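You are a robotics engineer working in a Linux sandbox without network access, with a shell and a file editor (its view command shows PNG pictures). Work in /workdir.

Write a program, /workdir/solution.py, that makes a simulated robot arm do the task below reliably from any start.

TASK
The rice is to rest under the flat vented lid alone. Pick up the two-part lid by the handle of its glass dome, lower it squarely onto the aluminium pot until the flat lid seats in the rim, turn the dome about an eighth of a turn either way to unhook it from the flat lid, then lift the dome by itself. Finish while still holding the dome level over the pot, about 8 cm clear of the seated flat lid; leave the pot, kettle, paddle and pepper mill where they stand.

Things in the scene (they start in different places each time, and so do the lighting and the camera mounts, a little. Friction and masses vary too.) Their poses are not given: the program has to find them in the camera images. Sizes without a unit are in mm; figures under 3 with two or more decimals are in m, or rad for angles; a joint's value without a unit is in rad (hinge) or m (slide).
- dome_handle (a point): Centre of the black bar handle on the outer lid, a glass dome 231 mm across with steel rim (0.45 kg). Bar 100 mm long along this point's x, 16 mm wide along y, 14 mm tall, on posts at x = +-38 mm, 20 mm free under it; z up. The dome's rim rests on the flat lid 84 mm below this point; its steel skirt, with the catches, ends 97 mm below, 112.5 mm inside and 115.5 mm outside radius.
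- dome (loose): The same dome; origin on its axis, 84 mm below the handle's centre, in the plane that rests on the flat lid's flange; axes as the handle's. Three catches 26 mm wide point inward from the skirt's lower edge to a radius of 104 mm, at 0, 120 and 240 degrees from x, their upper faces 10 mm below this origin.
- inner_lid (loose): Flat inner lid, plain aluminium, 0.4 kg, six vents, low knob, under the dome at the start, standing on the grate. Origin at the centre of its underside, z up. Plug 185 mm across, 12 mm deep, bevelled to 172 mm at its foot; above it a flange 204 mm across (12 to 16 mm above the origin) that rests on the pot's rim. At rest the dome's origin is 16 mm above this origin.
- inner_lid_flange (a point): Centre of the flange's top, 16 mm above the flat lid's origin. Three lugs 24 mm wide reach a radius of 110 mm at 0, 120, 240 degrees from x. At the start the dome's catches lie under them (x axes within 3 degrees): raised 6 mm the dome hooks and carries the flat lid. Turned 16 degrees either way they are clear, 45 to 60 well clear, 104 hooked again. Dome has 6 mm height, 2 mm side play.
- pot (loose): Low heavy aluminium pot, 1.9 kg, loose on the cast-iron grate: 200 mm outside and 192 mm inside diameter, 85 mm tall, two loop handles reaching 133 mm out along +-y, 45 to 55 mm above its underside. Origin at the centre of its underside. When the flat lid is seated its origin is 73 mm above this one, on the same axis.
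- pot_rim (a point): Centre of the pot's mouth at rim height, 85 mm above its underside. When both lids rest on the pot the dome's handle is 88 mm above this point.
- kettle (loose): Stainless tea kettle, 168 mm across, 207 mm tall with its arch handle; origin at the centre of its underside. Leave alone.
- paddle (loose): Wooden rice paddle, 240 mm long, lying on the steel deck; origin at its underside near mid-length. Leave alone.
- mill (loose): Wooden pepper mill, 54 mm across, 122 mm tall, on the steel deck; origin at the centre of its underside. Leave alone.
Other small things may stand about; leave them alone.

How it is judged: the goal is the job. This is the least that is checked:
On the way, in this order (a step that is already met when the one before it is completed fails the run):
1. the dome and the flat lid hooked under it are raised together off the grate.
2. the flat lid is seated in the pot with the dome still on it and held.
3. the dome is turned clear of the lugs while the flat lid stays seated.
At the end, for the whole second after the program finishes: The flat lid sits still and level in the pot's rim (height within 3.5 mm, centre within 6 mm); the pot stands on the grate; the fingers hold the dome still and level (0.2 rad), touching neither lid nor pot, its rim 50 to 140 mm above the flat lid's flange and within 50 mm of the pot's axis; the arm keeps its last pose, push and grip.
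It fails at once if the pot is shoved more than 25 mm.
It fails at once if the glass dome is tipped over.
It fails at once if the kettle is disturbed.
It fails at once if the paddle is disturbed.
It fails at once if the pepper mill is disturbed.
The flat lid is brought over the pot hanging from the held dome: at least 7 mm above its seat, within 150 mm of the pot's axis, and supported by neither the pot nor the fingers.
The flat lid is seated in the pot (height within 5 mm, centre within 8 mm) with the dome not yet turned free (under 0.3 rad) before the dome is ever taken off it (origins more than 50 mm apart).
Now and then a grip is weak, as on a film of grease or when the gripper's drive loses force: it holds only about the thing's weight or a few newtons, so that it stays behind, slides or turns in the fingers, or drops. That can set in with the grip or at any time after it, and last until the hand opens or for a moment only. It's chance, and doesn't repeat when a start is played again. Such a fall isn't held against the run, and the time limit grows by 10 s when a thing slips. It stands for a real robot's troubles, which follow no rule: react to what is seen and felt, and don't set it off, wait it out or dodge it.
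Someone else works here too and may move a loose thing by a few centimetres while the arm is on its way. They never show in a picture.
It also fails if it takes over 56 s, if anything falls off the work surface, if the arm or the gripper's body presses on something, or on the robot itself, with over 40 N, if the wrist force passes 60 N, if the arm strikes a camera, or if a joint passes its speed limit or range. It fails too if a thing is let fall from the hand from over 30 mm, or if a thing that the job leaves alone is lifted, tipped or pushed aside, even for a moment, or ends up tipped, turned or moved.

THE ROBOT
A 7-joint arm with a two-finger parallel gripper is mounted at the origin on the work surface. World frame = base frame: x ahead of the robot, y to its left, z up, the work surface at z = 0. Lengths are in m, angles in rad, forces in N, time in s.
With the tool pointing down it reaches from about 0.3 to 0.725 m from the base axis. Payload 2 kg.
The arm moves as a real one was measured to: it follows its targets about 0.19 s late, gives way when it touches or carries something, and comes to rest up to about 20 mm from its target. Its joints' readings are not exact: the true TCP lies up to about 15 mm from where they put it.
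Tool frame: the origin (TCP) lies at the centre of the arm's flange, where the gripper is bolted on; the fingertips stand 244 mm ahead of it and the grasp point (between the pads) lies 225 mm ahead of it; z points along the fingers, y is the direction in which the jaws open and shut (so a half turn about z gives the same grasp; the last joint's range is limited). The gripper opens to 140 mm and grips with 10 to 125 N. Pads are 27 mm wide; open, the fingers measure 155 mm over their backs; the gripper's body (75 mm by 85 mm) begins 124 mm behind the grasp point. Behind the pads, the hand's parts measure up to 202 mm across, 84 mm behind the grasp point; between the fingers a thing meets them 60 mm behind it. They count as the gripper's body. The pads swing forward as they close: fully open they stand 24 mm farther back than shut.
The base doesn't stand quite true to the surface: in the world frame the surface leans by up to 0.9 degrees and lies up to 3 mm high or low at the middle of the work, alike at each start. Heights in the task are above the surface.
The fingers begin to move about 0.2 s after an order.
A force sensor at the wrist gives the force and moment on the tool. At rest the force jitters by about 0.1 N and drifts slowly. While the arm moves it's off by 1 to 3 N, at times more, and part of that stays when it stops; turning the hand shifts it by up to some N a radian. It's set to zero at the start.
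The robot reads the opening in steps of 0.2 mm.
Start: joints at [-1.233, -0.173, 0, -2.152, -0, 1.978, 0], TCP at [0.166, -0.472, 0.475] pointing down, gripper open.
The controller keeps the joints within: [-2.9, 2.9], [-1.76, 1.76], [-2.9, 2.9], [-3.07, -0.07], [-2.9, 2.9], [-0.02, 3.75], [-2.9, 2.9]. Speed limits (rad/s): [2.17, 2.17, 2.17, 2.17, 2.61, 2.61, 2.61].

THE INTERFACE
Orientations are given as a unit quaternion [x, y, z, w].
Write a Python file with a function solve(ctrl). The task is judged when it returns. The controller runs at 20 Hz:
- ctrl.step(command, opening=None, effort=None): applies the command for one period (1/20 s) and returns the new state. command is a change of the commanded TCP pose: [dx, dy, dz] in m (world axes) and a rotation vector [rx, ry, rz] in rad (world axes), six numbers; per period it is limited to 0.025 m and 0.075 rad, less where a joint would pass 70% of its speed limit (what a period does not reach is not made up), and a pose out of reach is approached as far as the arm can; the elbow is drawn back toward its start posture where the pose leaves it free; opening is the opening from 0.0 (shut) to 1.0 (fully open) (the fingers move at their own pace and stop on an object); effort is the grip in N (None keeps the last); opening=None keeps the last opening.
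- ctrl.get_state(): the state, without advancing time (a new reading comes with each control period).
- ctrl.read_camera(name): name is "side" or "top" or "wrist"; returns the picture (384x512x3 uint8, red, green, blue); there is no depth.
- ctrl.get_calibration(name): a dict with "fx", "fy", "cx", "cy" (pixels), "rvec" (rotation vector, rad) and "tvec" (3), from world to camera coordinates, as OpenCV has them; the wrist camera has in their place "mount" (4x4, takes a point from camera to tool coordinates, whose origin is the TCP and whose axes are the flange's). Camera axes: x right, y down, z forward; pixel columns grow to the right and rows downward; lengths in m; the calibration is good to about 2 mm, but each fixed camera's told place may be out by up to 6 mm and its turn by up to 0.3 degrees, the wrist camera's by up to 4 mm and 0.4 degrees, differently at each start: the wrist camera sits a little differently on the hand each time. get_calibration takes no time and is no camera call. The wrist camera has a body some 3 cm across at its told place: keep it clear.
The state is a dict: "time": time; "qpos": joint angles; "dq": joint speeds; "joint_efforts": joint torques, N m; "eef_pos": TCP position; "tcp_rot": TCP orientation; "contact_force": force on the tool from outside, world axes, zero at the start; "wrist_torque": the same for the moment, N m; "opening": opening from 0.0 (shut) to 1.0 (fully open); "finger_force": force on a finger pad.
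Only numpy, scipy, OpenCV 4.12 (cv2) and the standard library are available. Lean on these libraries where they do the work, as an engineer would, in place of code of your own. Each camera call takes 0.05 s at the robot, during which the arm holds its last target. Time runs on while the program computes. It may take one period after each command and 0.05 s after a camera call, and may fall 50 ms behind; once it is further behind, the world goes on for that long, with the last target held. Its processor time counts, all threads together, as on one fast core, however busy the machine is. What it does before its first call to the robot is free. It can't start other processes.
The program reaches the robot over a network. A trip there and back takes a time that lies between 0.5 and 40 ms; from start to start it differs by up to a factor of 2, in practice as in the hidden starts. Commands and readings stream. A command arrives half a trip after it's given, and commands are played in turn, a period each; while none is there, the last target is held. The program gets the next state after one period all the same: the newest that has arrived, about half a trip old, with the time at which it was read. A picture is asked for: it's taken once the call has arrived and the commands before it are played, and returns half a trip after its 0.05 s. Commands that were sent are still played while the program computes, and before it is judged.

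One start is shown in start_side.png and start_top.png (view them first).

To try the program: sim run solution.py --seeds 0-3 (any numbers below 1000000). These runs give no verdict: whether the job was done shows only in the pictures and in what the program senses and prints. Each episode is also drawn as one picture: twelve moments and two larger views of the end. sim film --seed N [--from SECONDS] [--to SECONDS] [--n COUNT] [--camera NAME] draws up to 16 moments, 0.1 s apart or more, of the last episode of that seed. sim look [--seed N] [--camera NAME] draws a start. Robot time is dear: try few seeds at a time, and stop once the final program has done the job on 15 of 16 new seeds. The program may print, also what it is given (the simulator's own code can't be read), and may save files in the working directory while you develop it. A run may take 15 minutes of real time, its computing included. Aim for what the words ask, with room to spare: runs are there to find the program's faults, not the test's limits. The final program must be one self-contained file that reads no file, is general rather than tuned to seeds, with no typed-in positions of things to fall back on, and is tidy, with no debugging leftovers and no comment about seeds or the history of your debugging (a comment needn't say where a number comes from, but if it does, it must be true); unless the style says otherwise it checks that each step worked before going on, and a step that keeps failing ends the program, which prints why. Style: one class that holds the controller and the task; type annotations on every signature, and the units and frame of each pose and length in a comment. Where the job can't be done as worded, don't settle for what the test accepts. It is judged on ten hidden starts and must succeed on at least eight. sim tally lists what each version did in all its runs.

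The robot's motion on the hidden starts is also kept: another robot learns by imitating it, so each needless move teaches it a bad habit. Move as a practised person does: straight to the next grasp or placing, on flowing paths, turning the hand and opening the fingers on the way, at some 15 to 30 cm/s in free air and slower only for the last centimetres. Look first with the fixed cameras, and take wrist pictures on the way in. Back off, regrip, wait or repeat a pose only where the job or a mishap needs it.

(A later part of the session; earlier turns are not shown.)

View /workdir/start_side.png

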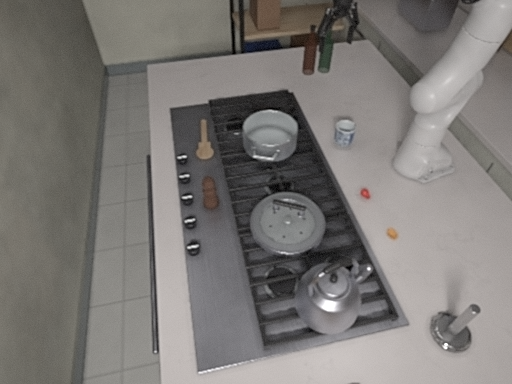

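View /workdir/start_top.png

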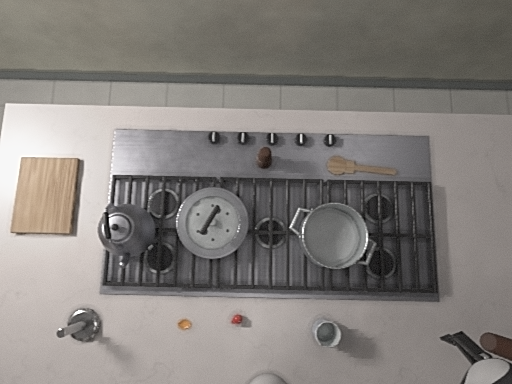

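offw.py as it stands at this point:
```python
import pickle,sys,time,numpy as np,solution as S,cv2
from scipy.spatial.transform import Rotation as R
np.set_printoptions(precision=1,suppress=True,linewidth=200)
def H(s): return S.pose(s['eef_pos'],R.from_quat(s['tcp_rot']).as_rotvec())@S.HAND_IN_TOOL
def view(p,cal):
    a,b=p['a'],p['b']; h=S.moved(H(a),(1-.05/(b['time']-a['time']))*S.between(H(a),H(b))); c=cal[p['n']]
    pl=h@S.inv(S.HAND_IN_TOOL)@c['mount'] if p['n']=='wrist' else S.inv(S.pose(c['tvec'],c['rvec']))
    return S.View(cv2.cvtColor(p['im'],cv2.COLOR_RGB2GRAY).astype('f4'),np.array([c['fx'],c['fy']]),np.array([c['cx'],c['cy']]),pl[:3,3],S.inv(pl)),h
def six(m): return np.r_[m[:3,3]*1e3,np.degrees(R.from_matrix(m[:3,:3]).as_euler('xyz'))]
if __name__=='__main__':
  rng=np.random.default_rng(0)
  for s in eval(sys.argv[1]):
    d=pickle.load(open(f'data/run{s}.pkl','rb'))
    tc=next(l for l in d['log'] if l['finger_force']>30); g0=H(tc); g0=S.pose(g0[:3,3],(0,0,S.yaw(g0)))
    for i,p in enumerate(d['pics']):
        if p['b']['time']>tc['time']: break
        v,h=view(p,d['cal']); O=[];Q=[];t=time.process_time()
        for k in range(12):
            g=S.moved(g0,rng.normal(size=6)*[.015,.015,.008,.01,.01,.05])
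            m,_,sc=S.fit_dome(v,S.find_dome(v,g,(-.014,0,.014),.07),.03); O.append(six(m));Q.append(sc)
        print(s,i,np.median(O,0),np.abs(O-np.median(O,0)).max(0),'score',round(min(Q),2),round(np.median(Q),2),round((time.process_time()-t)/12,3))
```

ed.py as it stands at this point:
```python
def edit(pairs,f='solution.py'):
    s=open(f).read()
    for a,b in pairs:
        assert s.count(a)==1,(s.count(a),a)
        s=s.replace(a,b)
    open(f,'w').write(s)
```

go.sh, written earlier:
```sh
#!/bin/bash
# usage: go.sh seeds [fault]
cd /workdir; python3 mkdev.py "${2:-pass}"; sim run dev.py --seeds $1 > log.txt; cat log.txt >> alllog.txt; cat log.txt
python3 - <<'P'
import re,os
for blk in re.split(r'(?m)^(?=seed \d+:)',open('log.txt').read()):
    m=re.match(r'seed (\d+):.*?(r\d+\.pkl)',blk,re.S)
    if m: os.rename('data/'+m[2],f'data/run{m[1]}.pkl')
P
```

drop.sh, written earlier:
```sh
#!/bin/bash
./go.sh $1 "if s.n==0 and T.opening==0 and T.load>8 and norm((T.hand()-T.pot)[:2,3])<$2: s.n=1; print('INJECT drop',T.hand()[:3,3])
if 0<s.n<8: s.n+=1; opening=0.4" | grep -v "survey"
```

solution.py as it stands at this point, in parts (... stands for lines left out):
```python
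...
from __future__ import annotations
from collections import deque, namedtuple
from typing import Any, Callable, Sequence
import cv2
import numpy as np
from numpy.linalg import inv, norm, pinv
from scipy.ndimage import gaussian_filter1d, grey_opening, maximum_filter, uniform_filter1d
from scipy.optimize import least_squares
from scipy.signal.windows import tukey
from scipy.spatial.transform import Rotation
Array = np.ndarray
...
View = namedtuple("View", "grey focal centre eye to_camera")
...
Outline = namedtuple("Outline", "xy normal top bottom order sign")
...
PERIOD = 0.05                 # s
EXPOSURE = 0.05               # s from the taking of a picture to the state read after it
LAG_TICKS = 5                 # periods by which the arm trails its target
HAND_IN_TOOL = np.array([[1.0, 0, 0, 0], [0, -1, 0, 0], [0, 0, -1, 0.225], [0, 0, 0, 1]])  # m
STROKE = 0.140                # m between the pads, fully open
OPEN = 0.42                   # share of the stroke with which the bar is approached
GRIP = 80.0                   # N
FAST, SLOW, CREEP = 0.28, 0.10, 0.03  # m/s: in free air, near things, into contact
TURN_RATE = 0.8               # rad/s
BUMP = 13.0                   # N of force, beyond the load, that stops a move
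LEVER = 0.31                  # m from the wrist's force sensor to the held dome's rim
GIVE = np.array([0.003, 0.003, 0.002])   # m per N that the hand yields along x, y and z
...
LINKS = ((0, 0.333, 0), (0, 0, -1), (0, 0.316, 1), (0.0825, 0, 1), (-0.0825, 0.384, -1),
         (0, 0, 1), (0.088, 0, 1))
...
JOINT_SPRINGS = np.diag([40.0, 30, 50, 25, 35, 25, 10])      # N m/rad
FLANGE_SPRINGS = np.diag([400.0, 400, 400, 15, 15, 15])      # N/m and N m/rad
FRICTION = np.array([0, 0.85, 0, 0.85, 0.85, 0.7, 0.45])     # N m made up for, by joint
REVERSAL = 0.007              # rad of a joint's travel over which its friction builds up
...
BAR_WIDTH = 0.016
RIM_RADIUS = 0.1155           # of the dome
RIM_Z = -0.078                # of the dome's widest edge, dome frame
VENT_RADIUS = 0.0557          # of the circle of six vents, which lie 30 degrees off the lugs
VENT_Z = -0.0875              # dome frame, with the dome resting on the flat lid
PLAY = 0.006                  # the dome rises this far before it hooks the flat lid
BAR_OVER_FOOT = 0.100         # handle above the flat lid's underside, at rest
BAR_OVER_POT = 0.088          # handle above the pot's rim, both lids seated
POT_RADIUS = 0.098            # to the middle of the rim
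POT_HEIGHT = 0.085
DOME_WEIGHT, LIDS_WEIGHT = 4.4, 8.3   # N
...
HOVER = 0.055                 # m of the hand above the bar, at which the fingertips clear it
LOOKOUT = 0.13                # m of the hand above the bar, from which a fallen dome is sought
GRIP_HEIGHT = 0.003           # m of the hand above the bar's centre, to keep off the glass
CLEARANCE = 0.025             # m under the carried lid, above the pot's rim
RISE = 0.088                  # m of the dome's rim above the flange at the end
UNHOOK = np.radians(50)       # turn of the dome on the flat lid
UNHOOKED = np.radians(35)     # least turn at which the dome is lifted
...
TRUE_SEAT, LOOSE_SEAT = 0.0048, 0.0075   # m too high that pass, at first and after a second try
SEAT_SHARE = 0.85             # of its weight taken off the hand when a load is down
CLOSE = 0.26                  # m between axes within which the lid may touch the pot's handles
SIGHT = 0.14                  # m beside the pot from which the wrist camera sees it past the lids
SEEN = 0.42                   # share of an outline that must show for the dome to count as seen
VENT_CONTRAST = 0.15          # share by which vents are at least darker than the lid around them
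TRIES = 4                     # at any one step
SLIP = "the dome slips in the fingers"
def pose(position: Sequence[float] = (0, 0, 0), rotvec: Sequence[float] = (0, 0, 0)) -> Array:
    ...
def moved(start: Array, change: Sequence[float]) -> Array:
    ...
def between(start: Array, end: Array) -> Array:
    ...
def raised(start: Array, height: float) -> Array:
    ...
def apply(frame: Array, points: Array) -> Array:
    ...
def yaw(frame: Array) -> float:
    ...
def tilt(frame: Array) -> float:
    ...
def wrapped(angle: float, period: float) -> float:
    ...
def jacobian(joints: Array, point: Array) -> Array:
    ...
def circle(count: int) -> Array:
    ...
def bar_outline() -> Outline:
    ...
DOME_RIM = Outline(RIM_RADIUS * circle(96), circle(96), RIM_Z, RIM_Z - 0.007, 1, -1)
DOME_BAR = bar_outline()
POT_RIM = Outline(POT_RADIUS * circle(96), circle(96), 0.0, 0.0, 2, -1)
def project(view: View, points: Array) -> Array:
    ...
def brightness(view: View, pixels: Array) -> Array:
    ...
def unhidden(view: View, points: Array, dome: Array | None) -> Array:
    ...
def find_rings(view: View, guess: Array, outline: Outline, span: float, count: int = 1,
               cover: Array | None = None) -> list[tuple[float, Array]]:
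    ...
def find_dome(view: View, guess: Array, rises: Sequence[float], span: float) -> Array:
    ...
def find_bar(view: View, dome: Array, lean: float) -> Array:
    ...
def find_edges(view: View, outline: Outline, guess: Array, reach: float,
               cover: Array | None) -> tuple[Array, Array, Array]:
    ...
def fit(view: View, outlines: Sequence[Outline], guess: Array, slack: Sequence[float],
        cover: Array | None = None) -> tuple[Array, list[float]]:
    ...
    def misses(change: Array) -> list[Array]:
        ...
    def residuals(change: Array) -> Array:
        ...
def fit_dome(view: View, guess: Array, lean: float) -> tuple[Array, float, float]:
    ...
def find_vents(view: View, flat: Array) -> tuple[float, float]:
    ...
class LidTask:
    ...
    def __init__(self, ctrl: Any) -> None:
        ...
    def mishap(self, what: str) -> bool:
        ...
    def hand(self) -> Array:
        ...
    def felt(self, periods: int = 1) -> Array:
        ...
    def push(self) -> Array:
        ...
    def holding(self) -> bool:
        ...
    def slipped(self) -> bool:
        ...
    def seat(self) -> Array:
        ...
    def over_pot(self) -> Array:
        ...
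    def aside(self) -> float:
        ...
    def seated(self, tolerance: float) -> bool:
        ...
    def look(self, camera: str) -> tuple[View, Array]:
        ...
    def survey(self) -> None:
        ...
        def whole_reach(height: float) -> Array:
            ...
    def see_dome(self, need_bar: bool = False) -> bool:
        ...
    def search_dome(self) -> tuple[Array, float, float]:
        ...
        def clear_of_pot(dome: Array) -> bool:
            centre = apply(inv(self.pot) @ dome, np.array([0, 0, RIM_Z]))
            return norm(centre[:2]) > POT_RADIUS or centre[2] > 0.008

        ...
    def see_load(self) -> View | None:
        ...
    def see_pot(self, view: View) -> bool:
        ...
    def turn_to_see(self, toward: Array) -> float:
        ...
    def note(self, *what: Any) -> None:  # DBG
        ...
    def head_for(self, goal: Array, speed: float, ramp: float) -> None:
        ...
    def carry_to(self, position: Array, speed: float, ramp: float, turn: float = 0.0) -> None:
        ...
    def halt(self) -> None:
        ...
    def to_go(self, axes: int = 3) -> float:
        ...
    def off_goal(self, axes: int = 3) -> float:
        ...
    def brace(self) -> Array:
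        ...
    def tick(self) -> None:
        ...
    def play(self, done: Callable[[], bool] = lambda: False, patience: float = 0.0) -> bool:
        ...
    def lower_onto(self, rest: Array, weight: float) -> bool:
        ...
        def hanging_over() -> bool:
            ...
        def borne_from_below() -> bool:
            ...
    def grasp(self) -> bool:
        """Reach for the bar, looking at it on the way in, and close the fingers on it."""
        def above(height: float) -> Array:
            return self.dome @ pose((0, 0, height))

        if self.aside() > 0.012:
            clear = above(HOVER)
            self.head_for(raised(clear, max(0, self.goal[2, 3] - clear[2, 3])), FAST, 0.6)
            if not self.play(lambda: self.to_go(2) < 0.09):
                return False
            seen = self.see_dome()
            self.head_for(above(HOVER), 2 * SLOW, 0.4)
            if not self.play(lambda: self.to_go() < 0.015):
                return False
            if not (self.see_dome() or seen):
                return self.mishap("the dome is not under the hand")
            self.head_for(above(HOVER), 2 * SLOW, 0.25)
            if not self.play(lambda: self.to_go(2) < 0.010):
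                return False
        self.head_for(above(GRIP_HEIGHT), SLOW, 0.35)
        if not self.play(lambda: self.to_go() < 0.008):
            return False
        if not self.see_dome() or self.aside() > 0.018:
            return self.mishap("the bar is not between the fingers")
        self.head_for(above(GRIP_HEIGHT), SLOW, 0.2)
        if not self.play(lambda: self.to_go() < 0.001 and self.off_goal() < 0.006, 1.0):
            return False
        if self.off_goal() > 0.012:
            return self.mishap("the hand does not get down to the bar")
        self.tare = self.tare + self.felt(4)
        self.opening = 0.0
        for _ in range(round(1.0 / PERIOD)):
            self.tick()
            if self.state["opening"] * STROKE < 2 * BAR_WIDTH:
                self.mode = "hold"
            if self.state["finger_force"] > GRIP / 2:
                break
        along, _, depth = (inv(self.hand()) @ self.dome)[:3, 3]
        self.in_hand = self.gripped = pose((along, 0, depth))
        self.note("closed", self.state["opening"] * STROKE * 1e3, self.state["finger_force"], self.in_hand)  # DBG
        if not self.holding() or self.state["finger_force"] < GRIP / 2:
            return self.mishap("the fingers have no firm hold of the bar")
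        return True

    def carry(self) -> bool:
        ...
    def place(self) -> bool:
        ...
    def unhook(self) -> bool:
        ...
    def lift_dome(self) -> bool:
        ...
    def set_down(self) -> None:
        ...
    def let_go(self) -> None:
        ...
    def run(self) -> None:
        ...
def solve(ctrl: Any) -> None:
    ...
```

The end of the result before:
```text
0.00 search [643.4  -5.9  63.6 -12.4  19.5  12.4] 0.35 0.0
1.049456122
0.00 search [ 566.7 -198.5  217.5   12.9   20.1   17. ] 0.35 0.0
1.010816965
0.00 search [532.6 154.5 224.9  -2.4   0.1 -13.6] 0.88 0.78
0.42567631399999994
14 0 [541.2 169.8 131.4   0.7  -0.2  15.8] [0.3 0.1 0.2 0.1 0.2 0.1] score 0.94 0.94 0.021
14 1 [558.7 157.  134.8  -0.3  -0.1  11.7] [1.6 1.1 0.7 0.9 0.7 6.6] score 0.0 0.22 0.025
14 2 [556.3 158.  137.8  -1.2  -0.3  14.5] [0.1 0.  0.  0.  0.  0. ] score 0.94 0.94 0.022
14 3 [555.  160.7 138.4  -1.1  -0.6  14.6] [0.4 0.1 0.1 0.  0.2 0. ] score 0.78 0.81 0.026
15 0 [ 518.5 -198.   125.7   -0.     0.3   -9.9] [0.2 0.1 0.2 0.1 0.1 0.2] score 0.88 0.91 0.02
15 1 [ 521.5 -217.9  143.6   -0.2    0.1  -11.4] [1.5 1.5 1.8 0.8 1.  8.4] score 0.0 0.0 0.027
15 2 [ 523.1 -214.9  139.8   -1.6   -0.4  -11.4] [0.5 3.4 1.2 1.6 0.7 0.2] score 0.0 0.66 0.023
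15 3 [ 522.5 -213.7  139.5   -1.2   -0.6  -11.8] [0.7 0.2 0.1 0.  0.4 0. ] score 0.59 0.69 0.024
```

```bash
cd /workdir && sed -i 's/centre\[2\] > 0.008/centre[2] > -0.02/' solution.py && ./drop.sh 14 0.21
```

```text
seed 14: ran (22.58 s, 1.62 s of it while the program computed)
  peaks (forces smoothed over 0.04 s; joint_speed as a share of its limit): {'wrist_N': 10.79, 'joint_speed': 0.34}
  printed:
    2.90 dome [559.  157.  135.1  -0.2   0.1  15.8] 0.71 0.0
    3.44 dome [556.3 158.  137.8  -1.2  -0.3  14.5] 0.8 0.94
    4.18 dome [554.9 160.6 138.4  -1.1  -0.7  14.6] 0.69 0.78
    4.83 closed 13.0 79.15 [-3.5  0.   2.2  0.   0.   0. ]
    5.47 in hand [-2.6  0.7  2.9  0.1 -0.1 -0.1] [0.55, 0.62] [0.26, -0.0]
    INJECT drop [0.55081332 0.03049262 0.2532024 ]
    6.78 in hand [-2.7  0.7  1.6 -0.  -0.8 -0.1] [0.71, 0.59] [0.27, -0.01]
    6.78 pot [ 530.5 -181.7  129.1   -0.2   -0.4    0. ] 0.58
    6.8 s: the bar is out of the grip.
    7.03 dome [543.  -21.1 265.6   0.1  -0.7  14.3] 0.26 0.0
    8.07 search [ 537.4 -203.   203.5    9.5   -8.2   13.8] 0.35 0.0
    10.76 search [545.9  22.8 162.7 -47.2  13.    9.2] 0.78 0.91
    11.34 dome [546.1  22.9 162.5 -47.2  13.4   9.5] 0.77 0.78
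    12.04 dome [545.   22.8 160.5 -47.3  12.9   9.6] 0.78 0.72
    12.79 dome [543.   25.3 163.2 -46.3  12.7  10.7] 0.54 0.81
    13.44 closed 12.54 80.32 [-1.4  0.  -2.7  0.   0.   0. ]
    14.38 in hand [-2.2  0.7 -3.4  0.5 -0.5  0.5] [0.69, 0.41] [0.27, 0.01]
    15.93 in hand [ 1.   0.9 -2.4  0.3  1.   0.4] [0.72, 0.47] [0.31, -0.0]
    15.93 pot [ 530.2 -181.1  128.9   -0.1   -0.3    0. ] 0.57
    16.62 hanging [-0.54, -1.23, -7.77, -2.06, 0.21, -0.01] [ 525.6 -185.4  255.1   -0.6    0.1   11.1]
    18.02 in hand [ 0.9  1.  -1.3 -0.5  1.6  0.1] [0.48, 0.72] [0.29, 0.01]
    18.02 seat [ 534.  -179.5  213.3   -0.7   -0.1   10.7] [3.72, 1.6, 1.86] [-1.41, 0.59, 0.46, -1.92, 0.58, -0.05]
    18.02 turned 0.12
    19.72 in hand [ 0.6  1.  -0.2  0.3  1.4  0.4] [0.61, 0.75] [0.25, -0.26]
    19.72 turned -44.43
    21.27 in hand [ 0.7  1.1 -0.6  0.   1.1  0.6] [0.6, 0.69] [0.01, 0.17]
    21.27 end [ 524.5 -195.   309.4   -0.7   -0.5  -38.5] [-0.16, 0.12, -4.31, -1.52, 0.14, 0.0] 0.27 0.01
    The flat lid is in the pot and the dome is held over it.
    r1799225704977120424.pkl
seed 14 drawn, picture: /workdir/pics/film_39_14.png
1 run
```

```bash
cd /workdir && python3 - <<'E'
import pickle,numpy as np
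from offw import *
np.set_printoptions(precision=2,suppress=True)
d=pickle.load(open('data/run14.pkl','rb'))
for l in d['log'][::5]:
    if l['time']>7: print(round(l['time'],2),six(H(l)).round(1),l['contact_force'],l['wrist_torque'],round(l['opening'],2))
E
```

View /workdir/pics/film_39_14.png

```text
7.28 [534.1 -96.9 261.8  -0.1  -1.1  14.4] [ 0.21 -0.1  -0.51] [-0.09  0.04 -0.  ] 0.41
7.53 [528.3 -95.5 266.    0.4   0.   14.4] [-0.27  0.17 -1.55] [-0.12 -0.01 -0.01] 0.42
7.78 [530.7 -95.3 289.6   0.4   0.1  14.5] [-0.02  0.29  0.56] [-0.12 -0.06 -0.  ] 0.42
9.17 [532.1 -94.2 296.1   0.4  -0.   14.7] [ 0.24  0.41 -0.05] [-0.12 -0.03 -0.01] 0.42
9.42 [532.  -94.9 296.1  -0.2   0.2  14.9] [-0.14 -0.86 -0.4 ] [-0.2  -0.03 -0.  ] 0.42
9.67 [534.4 -80.  295.9  -5.3   2.2  14.6] [ 1.03 -1.69 -0.14] [-0.11 -0.05 -0.02] 0.42
9.92 [539.6 -26.5 293.2 -13.8   4.2  14.8] [-0.07  1.29 -0.39] [ 0.5  -0.16  0.  ] 0.42
10.17 [537.   20.  292.5 -22.3   8.   14.1] [0.72 0.7  0.15] [ 0.8  -0.12 -0.01] 0.42
10.42 [543.9  58.  290.2 -29.   10.   13.1] [ 0.33  0.72 -0.46] [ 1.17 -0.14 -0.01] 0.42
10.67 [549.5  68.4 288.4 -30.5  10.3  12.5] [-0.01  0.58 -0.46] [ 1.16 -0.13 -0.01] 0.42
11.59 [552.9  64.2 293.8 -30.8   9.8  11.8] [ 0.36  0.08 -0.07] [ 1.06 -0.14 -0.01] 0.42
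11.84 [550.5  63.4 281.3 -32.7  10.2  11.5] [ 0.53 -0.5   1.11] [ 1.01 -0.12 -0.01] 0.42
12.19 [546.6  65.7 218.6 -41.3  12.6  10.4] [ 0.23  1.15 -1.9 ] [ 1.62 -0.12 -0.04] 0.42
12.44 [547.6  61.8 195.1 -45.7  13.    9.7] [ 0.31  0.58 -0.19] [ 1.58 -0.12 -0.02] 0.42
12.69 [547.4  48.3 177.5 -47.4  13.1   9.5] [0.19 0.2  0.69] [ 1.61 -0.09 -0.04] 0.42
13.04 [548.4  28.  162.1 -47.4  13.1   9.4] [ 0.25  0.28 -0.56] [ 1.59 -0.14  0.01] 0.42
13.29 [545.8  26.3 162.8 -46.9  12.5  10.1] [ 0.23 -0.13  0.2 ] [ 1.56 -0.08 -0.02] 0.33
13.54 [544.3  27.5 165.1 -46.7  12.1  10.7] [ 0.77  0.03 -0.81] [ 1.7  -0.18  0.09] 0.09
13.79 [544.1  26.9 166.1 -46.3  12.2  10.8] [ 1.05 -1.47 -7.58] [ 2.48 -0.43  0.26] 0.09
14.04 [543.2  18.7 179.8 -41.8  12.1  10.4] [-0.17 -4.01 -6.29] [ 1.07 -0.18  0.06] 0.09
14.29 [545.8  27.7 209.3 -29.6   8.9  11.3] [ 1.22  0.99 -8.15] [ 2.87 -0.39 -0.01] 0.09
14.63 [544.1  27.  243.6 -17.9   5.2  11.8] [-0.09 -0.92 -8.27] [ 1.41 -0.22 -0.02] 0.09
14.88 [542.4  30.  260.   -7.8   2.8  11.5] [ 0.62  0.23 -8.05] [ 0.78 -0.23 -0.01] 0.09
15.13 [542.9  23.  281.   -1.1   0.1  10.9] [ 0.53 -1.07 -7.47] [-0.15 -0.1  -0.01] 0.09
15.38 [543.2  23.3 285.8   0.1  -0.6  10.7] [-0.02  0.49 -8.08] [-0.05  0.04 -0.  ] 0.09
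15.63 [542.3   8.8 283.9   0.2  -0.4  10.9] [ 0.55  2.39 -8.18] [ 0.23 -0.06 -0.01] 0.09
15.97 [536.7 -74.2 275.5   0.   -0.4  10.7] [-0.01 -0.54 -8.49] [-0.45 -0.1   0.  ] 0.09
16.23 [ 531.1 -121.3  270.5   -0.2   -0.4   10.7] [ 0.09  1.4  -7.55] [ 0.1  -0.03 -0.  ] 0.09
16.48 [ 527.1 -169.1  261.6   -0.8   -0.7   10.8] [-0.18 -1.35 -8.3 ] [-0.42  0.02 -0.01] 0.09
16.73 [ 525.1 -189.3  252.7   -0.8   -1.1   10.7] [ 0.14 -0.78 -7.26] [-0.32  0.1  -0.  ] 0.09
16.98 [ 529.6 -184.3  236.1   -0.5   -1.    10.9] [ 0.23  0.55 -8.04] [-0.11 -0.01  0.  ] 0.09
17.23 [ 532.  -180.8  225.8   -0.2   -0.9   10.9] [ 0.18  0.27 -7.66] [-0.18  0.07 -0.01] 0.09
17.48 [ 531.4 -182.1  220.7   -0.2   -1.1   10.6] [-0.06  0.31 -6.14] [-0.29  0.07 -0.  ] 0.09
17.73 [ 532.7 -181.4  216.9   -0.2   -1.6   10.5] [ 0.04  0.28 -4.51] [-0.13  0.04 -0.  ] 0.09
18.07 [ 533.1 -180.3  214.1   -0.2   -1.7   10.6] [-0.29  0.31  2.68] [-0.68  0.34 -0.03] 0.09
18.32 [ 532.9 -181.3  215.2   -0.2   -1.7   10.4] [ 0.57  0.37 -1.57] [-0.26 -0.06  0.07] 0.09
18.57 [ 530.7 -185.   215.9    0.1   -1.6    5.3] [ 0.54  1.04 -3.37] [-0.1   0.    0.06] 0.09
18.82 [ 528.9 -188.3  215.8   -0.1   -1.4   -4.8] [ 0.27  1.17 -3.23] [ 0.09 -0.05  0.03] 0.09
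19.07 [ 526.5 -188.6  216.     0.    -1.3  -15.6] [ 0.84  1.8  -4.04] [ 0.53 -0.18  0.05] 0.09
19.32 [ 525.7 -188.7  216.4    0.2   -1.3  -26.5] [ 0.53  2.86 -3.38] [ 1.05 -0.11  0.1 ] 0.09
19.57 [ 525.5 -189.1  216.6    0.4   -1.3  -35.7] [-0.23  3.66 -2.9 ] [1.43 0.09 0.07] 0.09
19.92 [ 525.4 -189.2  216.9    0.4   -1.3  -38.6] [-0.06  3.99 -3.42] [1.54 0.11 0.15] 0.09
20.17 [ 525.  -188.6  219.1    0.1   -1.3  -39. ] [ 0.95  2.84 -5.81] [ 1.06 -0.35  0.02] 0.09
20.42 [ 524.5 -196.3  243.7   -0.7   -1.5  -39. ] [-0.03 -0.15 -5.65] [-0.05  0.01  0.  ] 0.09
20.67 [ 522.8 -200.4  281.9   -0.7   -1.7  -39.5] [ 0.76 -0.16 -4.18] [-0.02  0.02  0.  ] 0.09
20.92 [ 523.  -198.2  307.    -0.6   -1.8  -39.3] [ 0.24 -0.13 -3.93] [ 0.03  0.03 -0.  ] 0.09
21.17 [ 523.3 -195.5  310.    -0.7   -1.7  -39.1] [-0.08  0.01 -4.57] [ 0.06  0.03 -0.  ] 0.09
```

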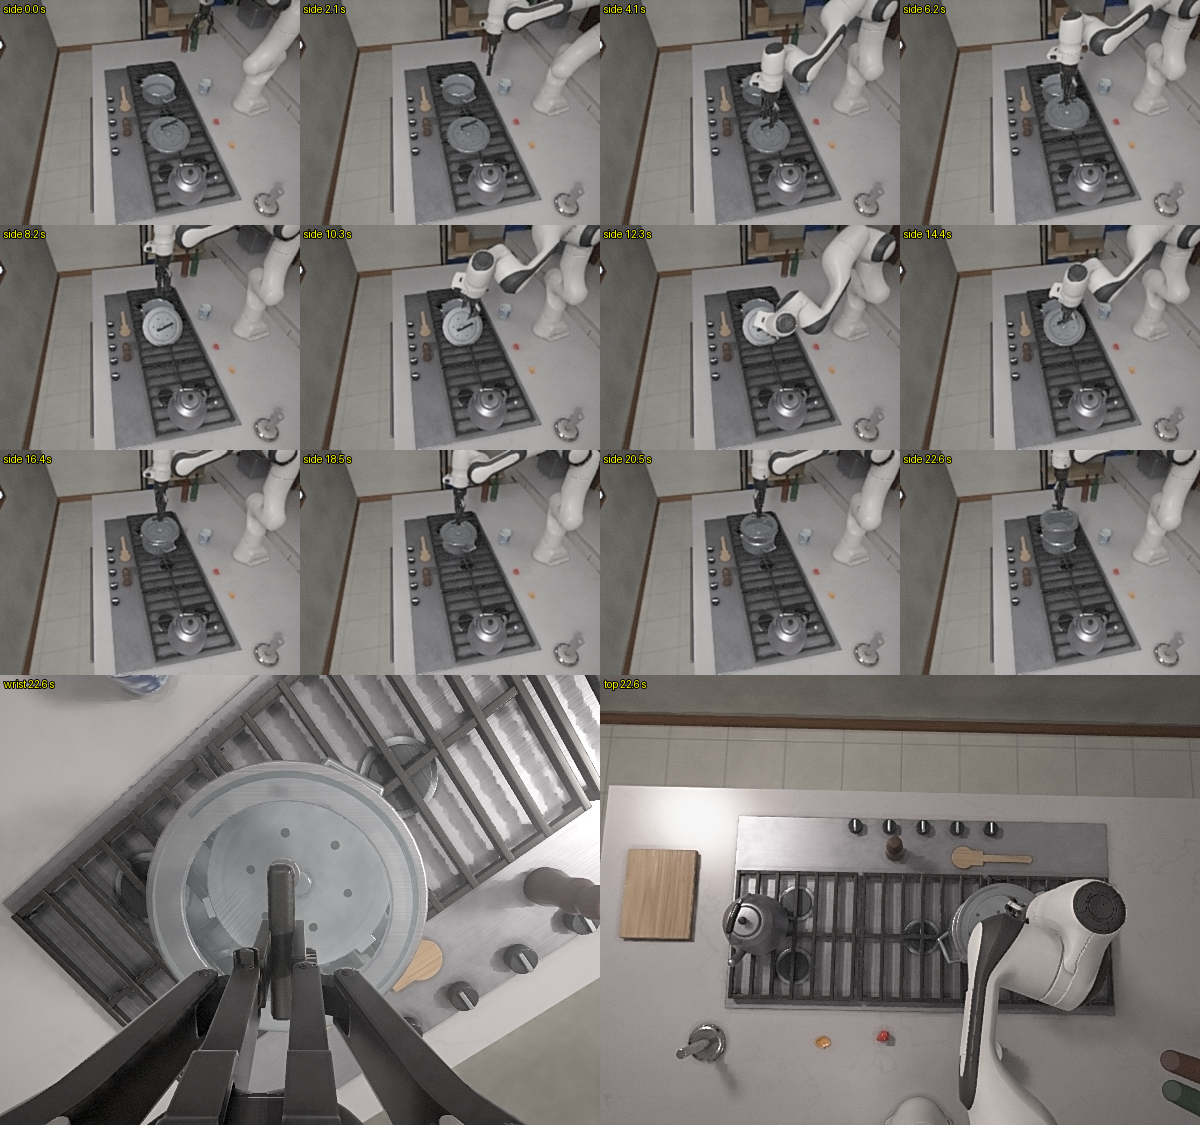

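```bash
cd /workdir && python3 - <<'E'
from ed import edit
edit([('''        self.tare = self.tare + self.felt(4)
''','''        if tilt(self.goal) < 0.1:  # a tilted hand feels the moment of its own weight
            self.tare = self.tare + self.felt(4)
''')])
E
./drop.sh 16 0.29
./go.sh 17 "if s.n==0 and T.lugs is not None and T.mode=='track' and T.hand()[2,3]>T.seat()[2]+0.05: s.n=1; print('INJECT drop',T.hand()[:3,3])
if 0<s.n<8: s.n+=1; opening=0.4"
./go.sh 18 "if s.n==0 and T.load>8 and norm((T.hand()-T.pot)[:2,3])<0.10: s.n=1; T.pot[:2,3]+=(0.02,-0.022); print('INJECT pot error')"
```

```text
seed 16: ran (19.81 s, 1.03 s of it while the program computed)
  peaks (forces smoothed over 0.04 s; joint_speed as a share of its limit): {'wrist_N': 9.13, 'joint_speed': 0.39}
  printed:
    2.77 dome [533.3 160.4 136.3  -0.1   0.1  22.2] 0.64 0.0
    3.30 dome [531.1 163.2 139.9  -0.9  -0.2  21. ] 0.71 0.88
    4.03 dome [529.7 165.4 140.2  -0.8  -0.6  21.3] 0.59 0.88
    4.68 closed 12.77 79.49 [-3.4  0.   1.8  0.   0.   0. ]
    5.37 in hand [-3.  -0.5  1.  -0.1 -0.3 -0.1] [0.55, 0.53] [0.34, 0.04]
    INJECT drop [0.53560924 0.07443331 0.25720195]
    6.5 s: the bar is out of the grip.
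    6.74 dome [511.5 210.3 149.5  -0.7  -0.5  20.8] 0.19 0.0
    7.78 search [528.8  28.2 157.7 -24.3   8.4  19.4] 0.57 0.81
    9.22 dome [528.6  27.6 161.3 -22.8   6.5  18.7] 0.58 0.78
    9.85 dome [527.9  28.  161.7 -24.    6.6  19.5] 0.79 0.66
    10.58 dome [526.5  30.6 163.5 -24.1   6.6  20.2] 0.64 0.84
    11.18 closed 12.77 79.37 [-1.4  0.   0.6  0.   0.   0. ]
    11.82 in hand [-1.9 -0.7  0.   0.3 -0.7  0.3] [0.67, 0.41] [0.35, 0.04]
    13.30 in hand [-1.4 -0.7 -1.1  0.2 -1.1  0.1] [0.66, 0.44] [0.35, 0.03]
    13.30 pot [ 529.3 -218.6  128.9   -0.2   -0.3    0. ] 0.48
    14.05 hanging [0.14, -1.88, -6.67, -0.4, -0.13, 0.01] [ 525.5 -224.8  251.9   -0.8    0.1   20.3]
    15.43 in hand [-1.7 -0.4 -0.1 -0.4 -1.5 -0.1] [0.56, 0.44] [0.34, 0.04]
    15.43 seat [ 532.1 -217.9  214.2   -0.6   -1.    20.2] [2.71, 0.69, 0.98] [-1.5, 0.66, 0.71, 0.01, 0.36, -0.02]
    15.43 turned -1.97
    17.07 in hand [ 0.8 -0.6  1.5  0.1  0.3  0. ] [0.65, 0.62] [0.33, -0.2]
    17.07 turned -48.48
    18.49 in hand [ 1.1 -0.7  1.2  0.   0.6 -0.1] [0.53, 0.69] [0.02, -0.31]
    18.49 end [ 531.1 -221.9  311.5    0.     0.1  -28. ] [-0.14, -0.92, -3.16, -0.04, 0.06, -0.01] 0.3 0.01
    The flat lid is in the pot and the dome is held over it.
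    r1799225786328432507.pkl
seed 16 drawn, picture: /workdir/pics/film_40_16.png
1 run
seed 17: ran (15.56 s, 0.13 s of it while the program computed)
  peaks (forces smoothed over 0.04 s; joint_speed as a share of its limit): {'wrist_N': 10.29, 'joint_speed': 0.32}
  printed:
    0.07 survey [ 476.3 -178.7  126.     0.     0.     7.1] 0.98 [539.2 158.7 104.6   0.    0.    0. ] 0.96
    1.88 dome [ 485.7 -195.1  139.2   -0.1    0.1    7.1] 0.78 0.0
    2.36 dome [ 485.5 -193.8  140.    -0.9    0.4    4.2] 0.8 0.84
    3.08 dome [ 484.9 -192.7  141.4   -0.9   -0.1    4. ] 0.64 0.91
    3.68 closed 12.54 80.31 [-2.2  0.   1.   0.   0.   0. ]
    4.37 in hand [-1.2 -0.5  0.5  0.2 -0.3 -0.3] [0.69, 0.56] [0.35, 0.05]
    5.75 in hand [-1.  -0.6 -0.3  0.3 -0.2 -0.4] [0.58, 0.5] [0.34, 0.02]
    5.75 pot [555.  143.4 125.9  -0.   -0.1   0. ] 0.51
    6.51 hanging [0.27, 1.31, -7.9, 0.41, -0.1, 0.01] [549.8 147.2 252.2  -0.2  -0.3 -18.4]
    7.88 in hand [-1.2 -0.5  0.3  0.6 -0.7 -0.2] [0.61, 0.5] [0.34, 0.01]
    7.88 seat [558.1 143.5 214.    0.1  -1.  -18.9] [3.12, 0.15, -0.35] [-2.49, -0.54, 1.47, 0.0, 0.51, 0.03]
    7.88 turned -2.18
    9.61 in hand [-1.3 -0.5  0.   0.1 -0.6  0. ] [0.68, 0.66] [0.36, 0.2]
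    9.61 turned 48.09
    INJECT drop [0.55609825 0.14774314 0.26666026]
    10.8 s: the bar is out of the grip.
    10.94 dome [558.6 153.2 221.9  -2.    3.6  33.1] 0.75 0.88
    11.93 dome [553.8 155.7 218.9  -4.3   1.6  33.2] 0.68 0.75
    12.88 closed 12.31 81.16 [ 1.2  0.  -3.5  0.   0.   0. ]
    12.88 turned 49.74
    14.25 in hand [ 0.4 -0.4 -4.2  1.1 -1.  -0.2] [0.64, 0.62] [0.07, -0.24]
    14.25 end [552.4 156.  308.8   1.1  -1.3  32.9] [-0.08, -0.24, -3.77, -0.2, 0.02, 0.0] 0.38 0.02
    The flat lid is in the pot and the dome is held over it.
    r1799225819731659662.pkl
seed 17 drawn, picture: /workdir/pics/film_41_17.png
1 run
seed 18: ran (23.05 s, 0.17 s of it while the program computed)
  peaks (forces smoothed over 0.04 s; joint_speed as a share of its limit): {'wrist_N': 9.62, 'joint_speed': 0.3}
  printed:
    0.07 survey [502.1 192.8 123.7   0.    0.    7.1] 1.0 [ 560.  -167.9  100.5    0.     0.     0. ] 0.96
    2.88 dome [516.3 181.5 139.6  -0.    0.1   7.1] 0.69 0.0
    3.38 dome [515.  184.9 139.9  -1.   -0.3   6.7] 0.71 0.72
    4.11 dome [513.  186.1 140.3  -0.6  -0.8   6.3] 0.61 0.88
    4.76 closed 12.77 79.42 [-3.4  0.   2.3  0.   0.   0. ]
    5.39 in hand [-3.3  0.6  3.9  0.1 -0.3 -0.2] [0.59, 0.59] [0.32, -0.02]
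    6.78 in hand [-2.7  0.4  1.9  0.3 -1.  -0.4] [0.79, 0.53] [0.4, -0.04]
    6.78 pot [ 564.2 -180.7  130.8   -0.    -0.4    0. ] 0.48
    INJECT pot error
    7.83 hanging [-0.16, -0.07, -7.54, -0.04, -0.11, 0.0] [ 577.4 -195.8  241.1   -0.1   -0.1   17.1]
    8.77 in hand [-3.2  0.6  2.9 -0.7 -1.  -0.4] [0.56, 0.53] [0.36, -0.03]
    8.77 seat [ 587.4 -203.6  227.1   -1.1   -0.3   17.3] [3.15, -0.91, 13.75] [-1.24, 0.32, 0.94, -0.32, 0.43, -0.03]
    8.8 s: the lid stands on the pot's rim.
    9.30 in hand [-3.2  0.5  3.  -0.3 -1.4 -0.4] [0.56, 0.62] [0.35, -0.04]
    10.83 in hand [-2.4  0.4  1.9  0.2 -1.1 -0.4] [0.74, 0.53] [0.35, -0.04]
    10.83 pot [ 563.9 -179.1  130.8   -0.1   -0.3    0. ] 0.43
    12.03 hanging [-0.21, -1.42, -7.46, -0.38, -0.14, 0.01] [ 560.4 -181.4  252.    -0.2   -0.3   19.6]
    13.42 in hand [-2.3  0.6  2.2 -0.5 -0.6 -0.4] [0.68, 0.56] [0.35, -0.05]
    13.42 seat [ 565.3 -178.9  213.8   -1.     0.2   20.3] [1.44, 0.2, 0.49] [-1.98, 0.5, 5.09, -0.24, 0.69, -0.05]
    13.42 turned 2.42
    15.16 in hand [-3.2  0.7  3.4  0.2 -1.4 -0. ] [0.51, 0.66] [0.33, -0.22]
    15.16 turned -47.63
    16.59 in hand [-3.1  0.8  3.2 -0.  -1.   0.1] [0.41, 0.59] [0.01, -0.41]
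    16.59 in hand [-4.1  0.9  6.1 -0.3  3.7 -0.2] [0.18, 0.53] [0.01, 0.18]
    16.59 in hand [-6.4  0.7  4.2  0.4 -8.1  0.4] [0.35, 0.56] [0.03, -0.31]
    16.59 in hand [-5.2  0.7  3.   0.2 11.8 -0.8] [0.21, 0.5] [0.01, -0.45]
    16.59 in hand [ -5.9   0.5  -0.4   0.9 -16.2   0.1] [0.26, 0.44] [0.04, -0.42]
    16.6 s: the dome slips in the fingers.
    17.52 hanging [-0.38, 0.69, -3.83, -0.07, -0.07, -0.03] [ 561.9 -179.2  262.     0.    -0.1  -32.2]
    19.16 dome [ 562.5 -178.6  214.7   -0.5   -1.4  -32.3] 0.58 0.94
    19.24 dome [ 562.6 -178.7  214.5   -0.5   -1.3  -32.3] 0.56 0.88
    20.29 closed 12.08 80.93 [ 1.3  0.  -4.6  0.   0.   0. ]
    20.29 turned -49.77
    21.73 in hand [ 2.3  0.5 -4.2  0.1  0.6 -0.1] [0.53, 0.62] [0.02, -0.03]
    21.73 end [ 563.5 -176.1  305.5    0.3    0.4  -32.7] [-0.08, -0.03, -4.35, -0.05, -0.01, 0.0] 0.33 0.02
    The flat lid is in the pot and the dome is held over it.
    r1799225855800143298.pkl
seed 18 drawn, picture: /workdir/pics/film_42_18.png
1 run
```

```bash
cd /workdir && cat > offh.py <<'E'
from offw import *
d=pickle.load(open('data/run18.pkl','rb'))
ims=[]
for i,p in enumerate(d['pics']):
    if abs(p['b']['time']-16.59)<.02 or abs(p['b']['time']-15.16)<.02:
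        v,h=view(p,d['cal']); g=h@S.pose((-.0032,.0007,.0034),(0,np.radians(-1.4),0))
        m,sh=S.fit(v,(S.DOME_RIM,S.DOME_BAR),g,(0.005, 0.005, 0.01, 0.03, 0.03, 0.02)); print(sh)
        im=cv2.resize(p['im'][...,::-1],None,fx=2,fy=2,interpolation=cv2.INTER_CUBIC)
        P,px,n=S.find_edges(v,S.DOME_RIM,m,2.5,None); e=((S.project(v,S.apply(m,P))-px)*n).sum(1); print(e)
        for q,k in zip(px,e): cv2.circle(im,tuple(int(x) for x in q*2+.5),2,(0,255,0) if abs(k)<.7 else (0,0,255),-1)
        ims.append(im)
cv2.imwrite('m.png',np.hstack(ims))
E
python3 offh.py; grep "in hand" alllog.txt | grep -o "\] \[0\.[0-9]*, 0\.[0-9]*\]" | sort | head -40 | tr '\n' ' '
```

View /workdir/m.png

```text
[np.float64(0.4895833333333333), np.float64(0.6875)]
[ 1.6  1.2  0.  -0.1  2.7  2.5  2.3 -0.4  2.2  1.3  0.9 -2.5 -1.7 -1.5 -0.4 -0.6 -1.3 -2.6  0.4  0.4  0.   0.3 -0.2  0.3 -0.1 -0.1 -0.1 -0.1 -0.5 -0.3  0.6 -0.8 -1.8  0.8 -0.3  0.5  0.   0.7 -0.
 -0.1  0.3  0.   0.3 -1.6  0.3 -1.6  0.2  0.1  0.1 -1.6 -1.  -1.8  0.1  0.1  0.2 -0.1  0.6 -2.6 -1.4  0.2  0.7  0.4 -1.4 -0.9 -0.9  0.2  0.1 -0.8 -0.3  0.   0.1  0.1 -0.1  1.3 -2.6  2.5  1.7  1.
 -0.3  1.5 -0.8  2.4  2.4]
[np.float64(0.3854166666666667), np.float64(0.59375)]
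[ 0.7 -2.2 -1.6 -0.5  1.   1.4  0.5 -1.9 -1.3  0.8  0.7  2.4  0.4  0.2  0.4  0.1  0.3 -0.1 -0.  -0.3 -0.1 -0.4 -0.1 -0.1  0.  -0.3  0.2 -0.1 -0.1 -0.3 -0.2 -0.5  0.2 -0.2  0.8  0.5  1.5 -0.3  1.4
  0.7  1.4  1.   1.3  0.9  1.1  1.1  1.3 -0.1  1.2 -0.1  1.2  1.   1.2 -0.8  1.   0.8  1.  -1.  -0.4 -0.9 -0.5 -0.8 -1.  -0.3 -0.4 -0.8  0.8 -1.   0.9  0.2  0.8 -0.2  0.6 -0.4  0.1  0.3  1.1  0.5
 -2.7  1.  -2.6  2.1  1.5  1.1  1.5]
] [0.17, 0.25] ] [0.18, 0.53] ] [0.19, 0.28] ] [0.21, 0.5] ] [0.26, 0.44] ] [0.28, 0.22] ] [0.28, 0.28] ] [0.29, 0.47] ] [0.33, 0.31] ] [0.35, 0.56] ] [0.41, 0.59] ] [0.48, 0.72] ] [0.51, 0.56] ] [0.51, 0.66] ] [0.51, 0.69] ] [0.51, 0.75] ] [0.52, 0.47] ] [0.52, 0.59] ] [0.53, 0.47] ] [0.53, 0.62] ] [0.53, 0.69] ] [0.53, 0.75] ] [0.531, 0.656] ] [0.54, 0.53] ] [0.54, 0.56] ] [0.54, 0.56] ] [0.54, 0.5] ] [0.54, 0.66] ] [0.55, 0.53] ] [0.55, 0.56] ] [0.55, 0.62] ] [0.55, 0.62] ] [0.55, 0.62] ] [0.55, 0.66] ] [0.55, 0.72] ] [0.55, 0.78] ] [0.56, 0.44] ] [0.56, 0.44] ] [0.56, 0.47] ] [0.56, 0.53]
```

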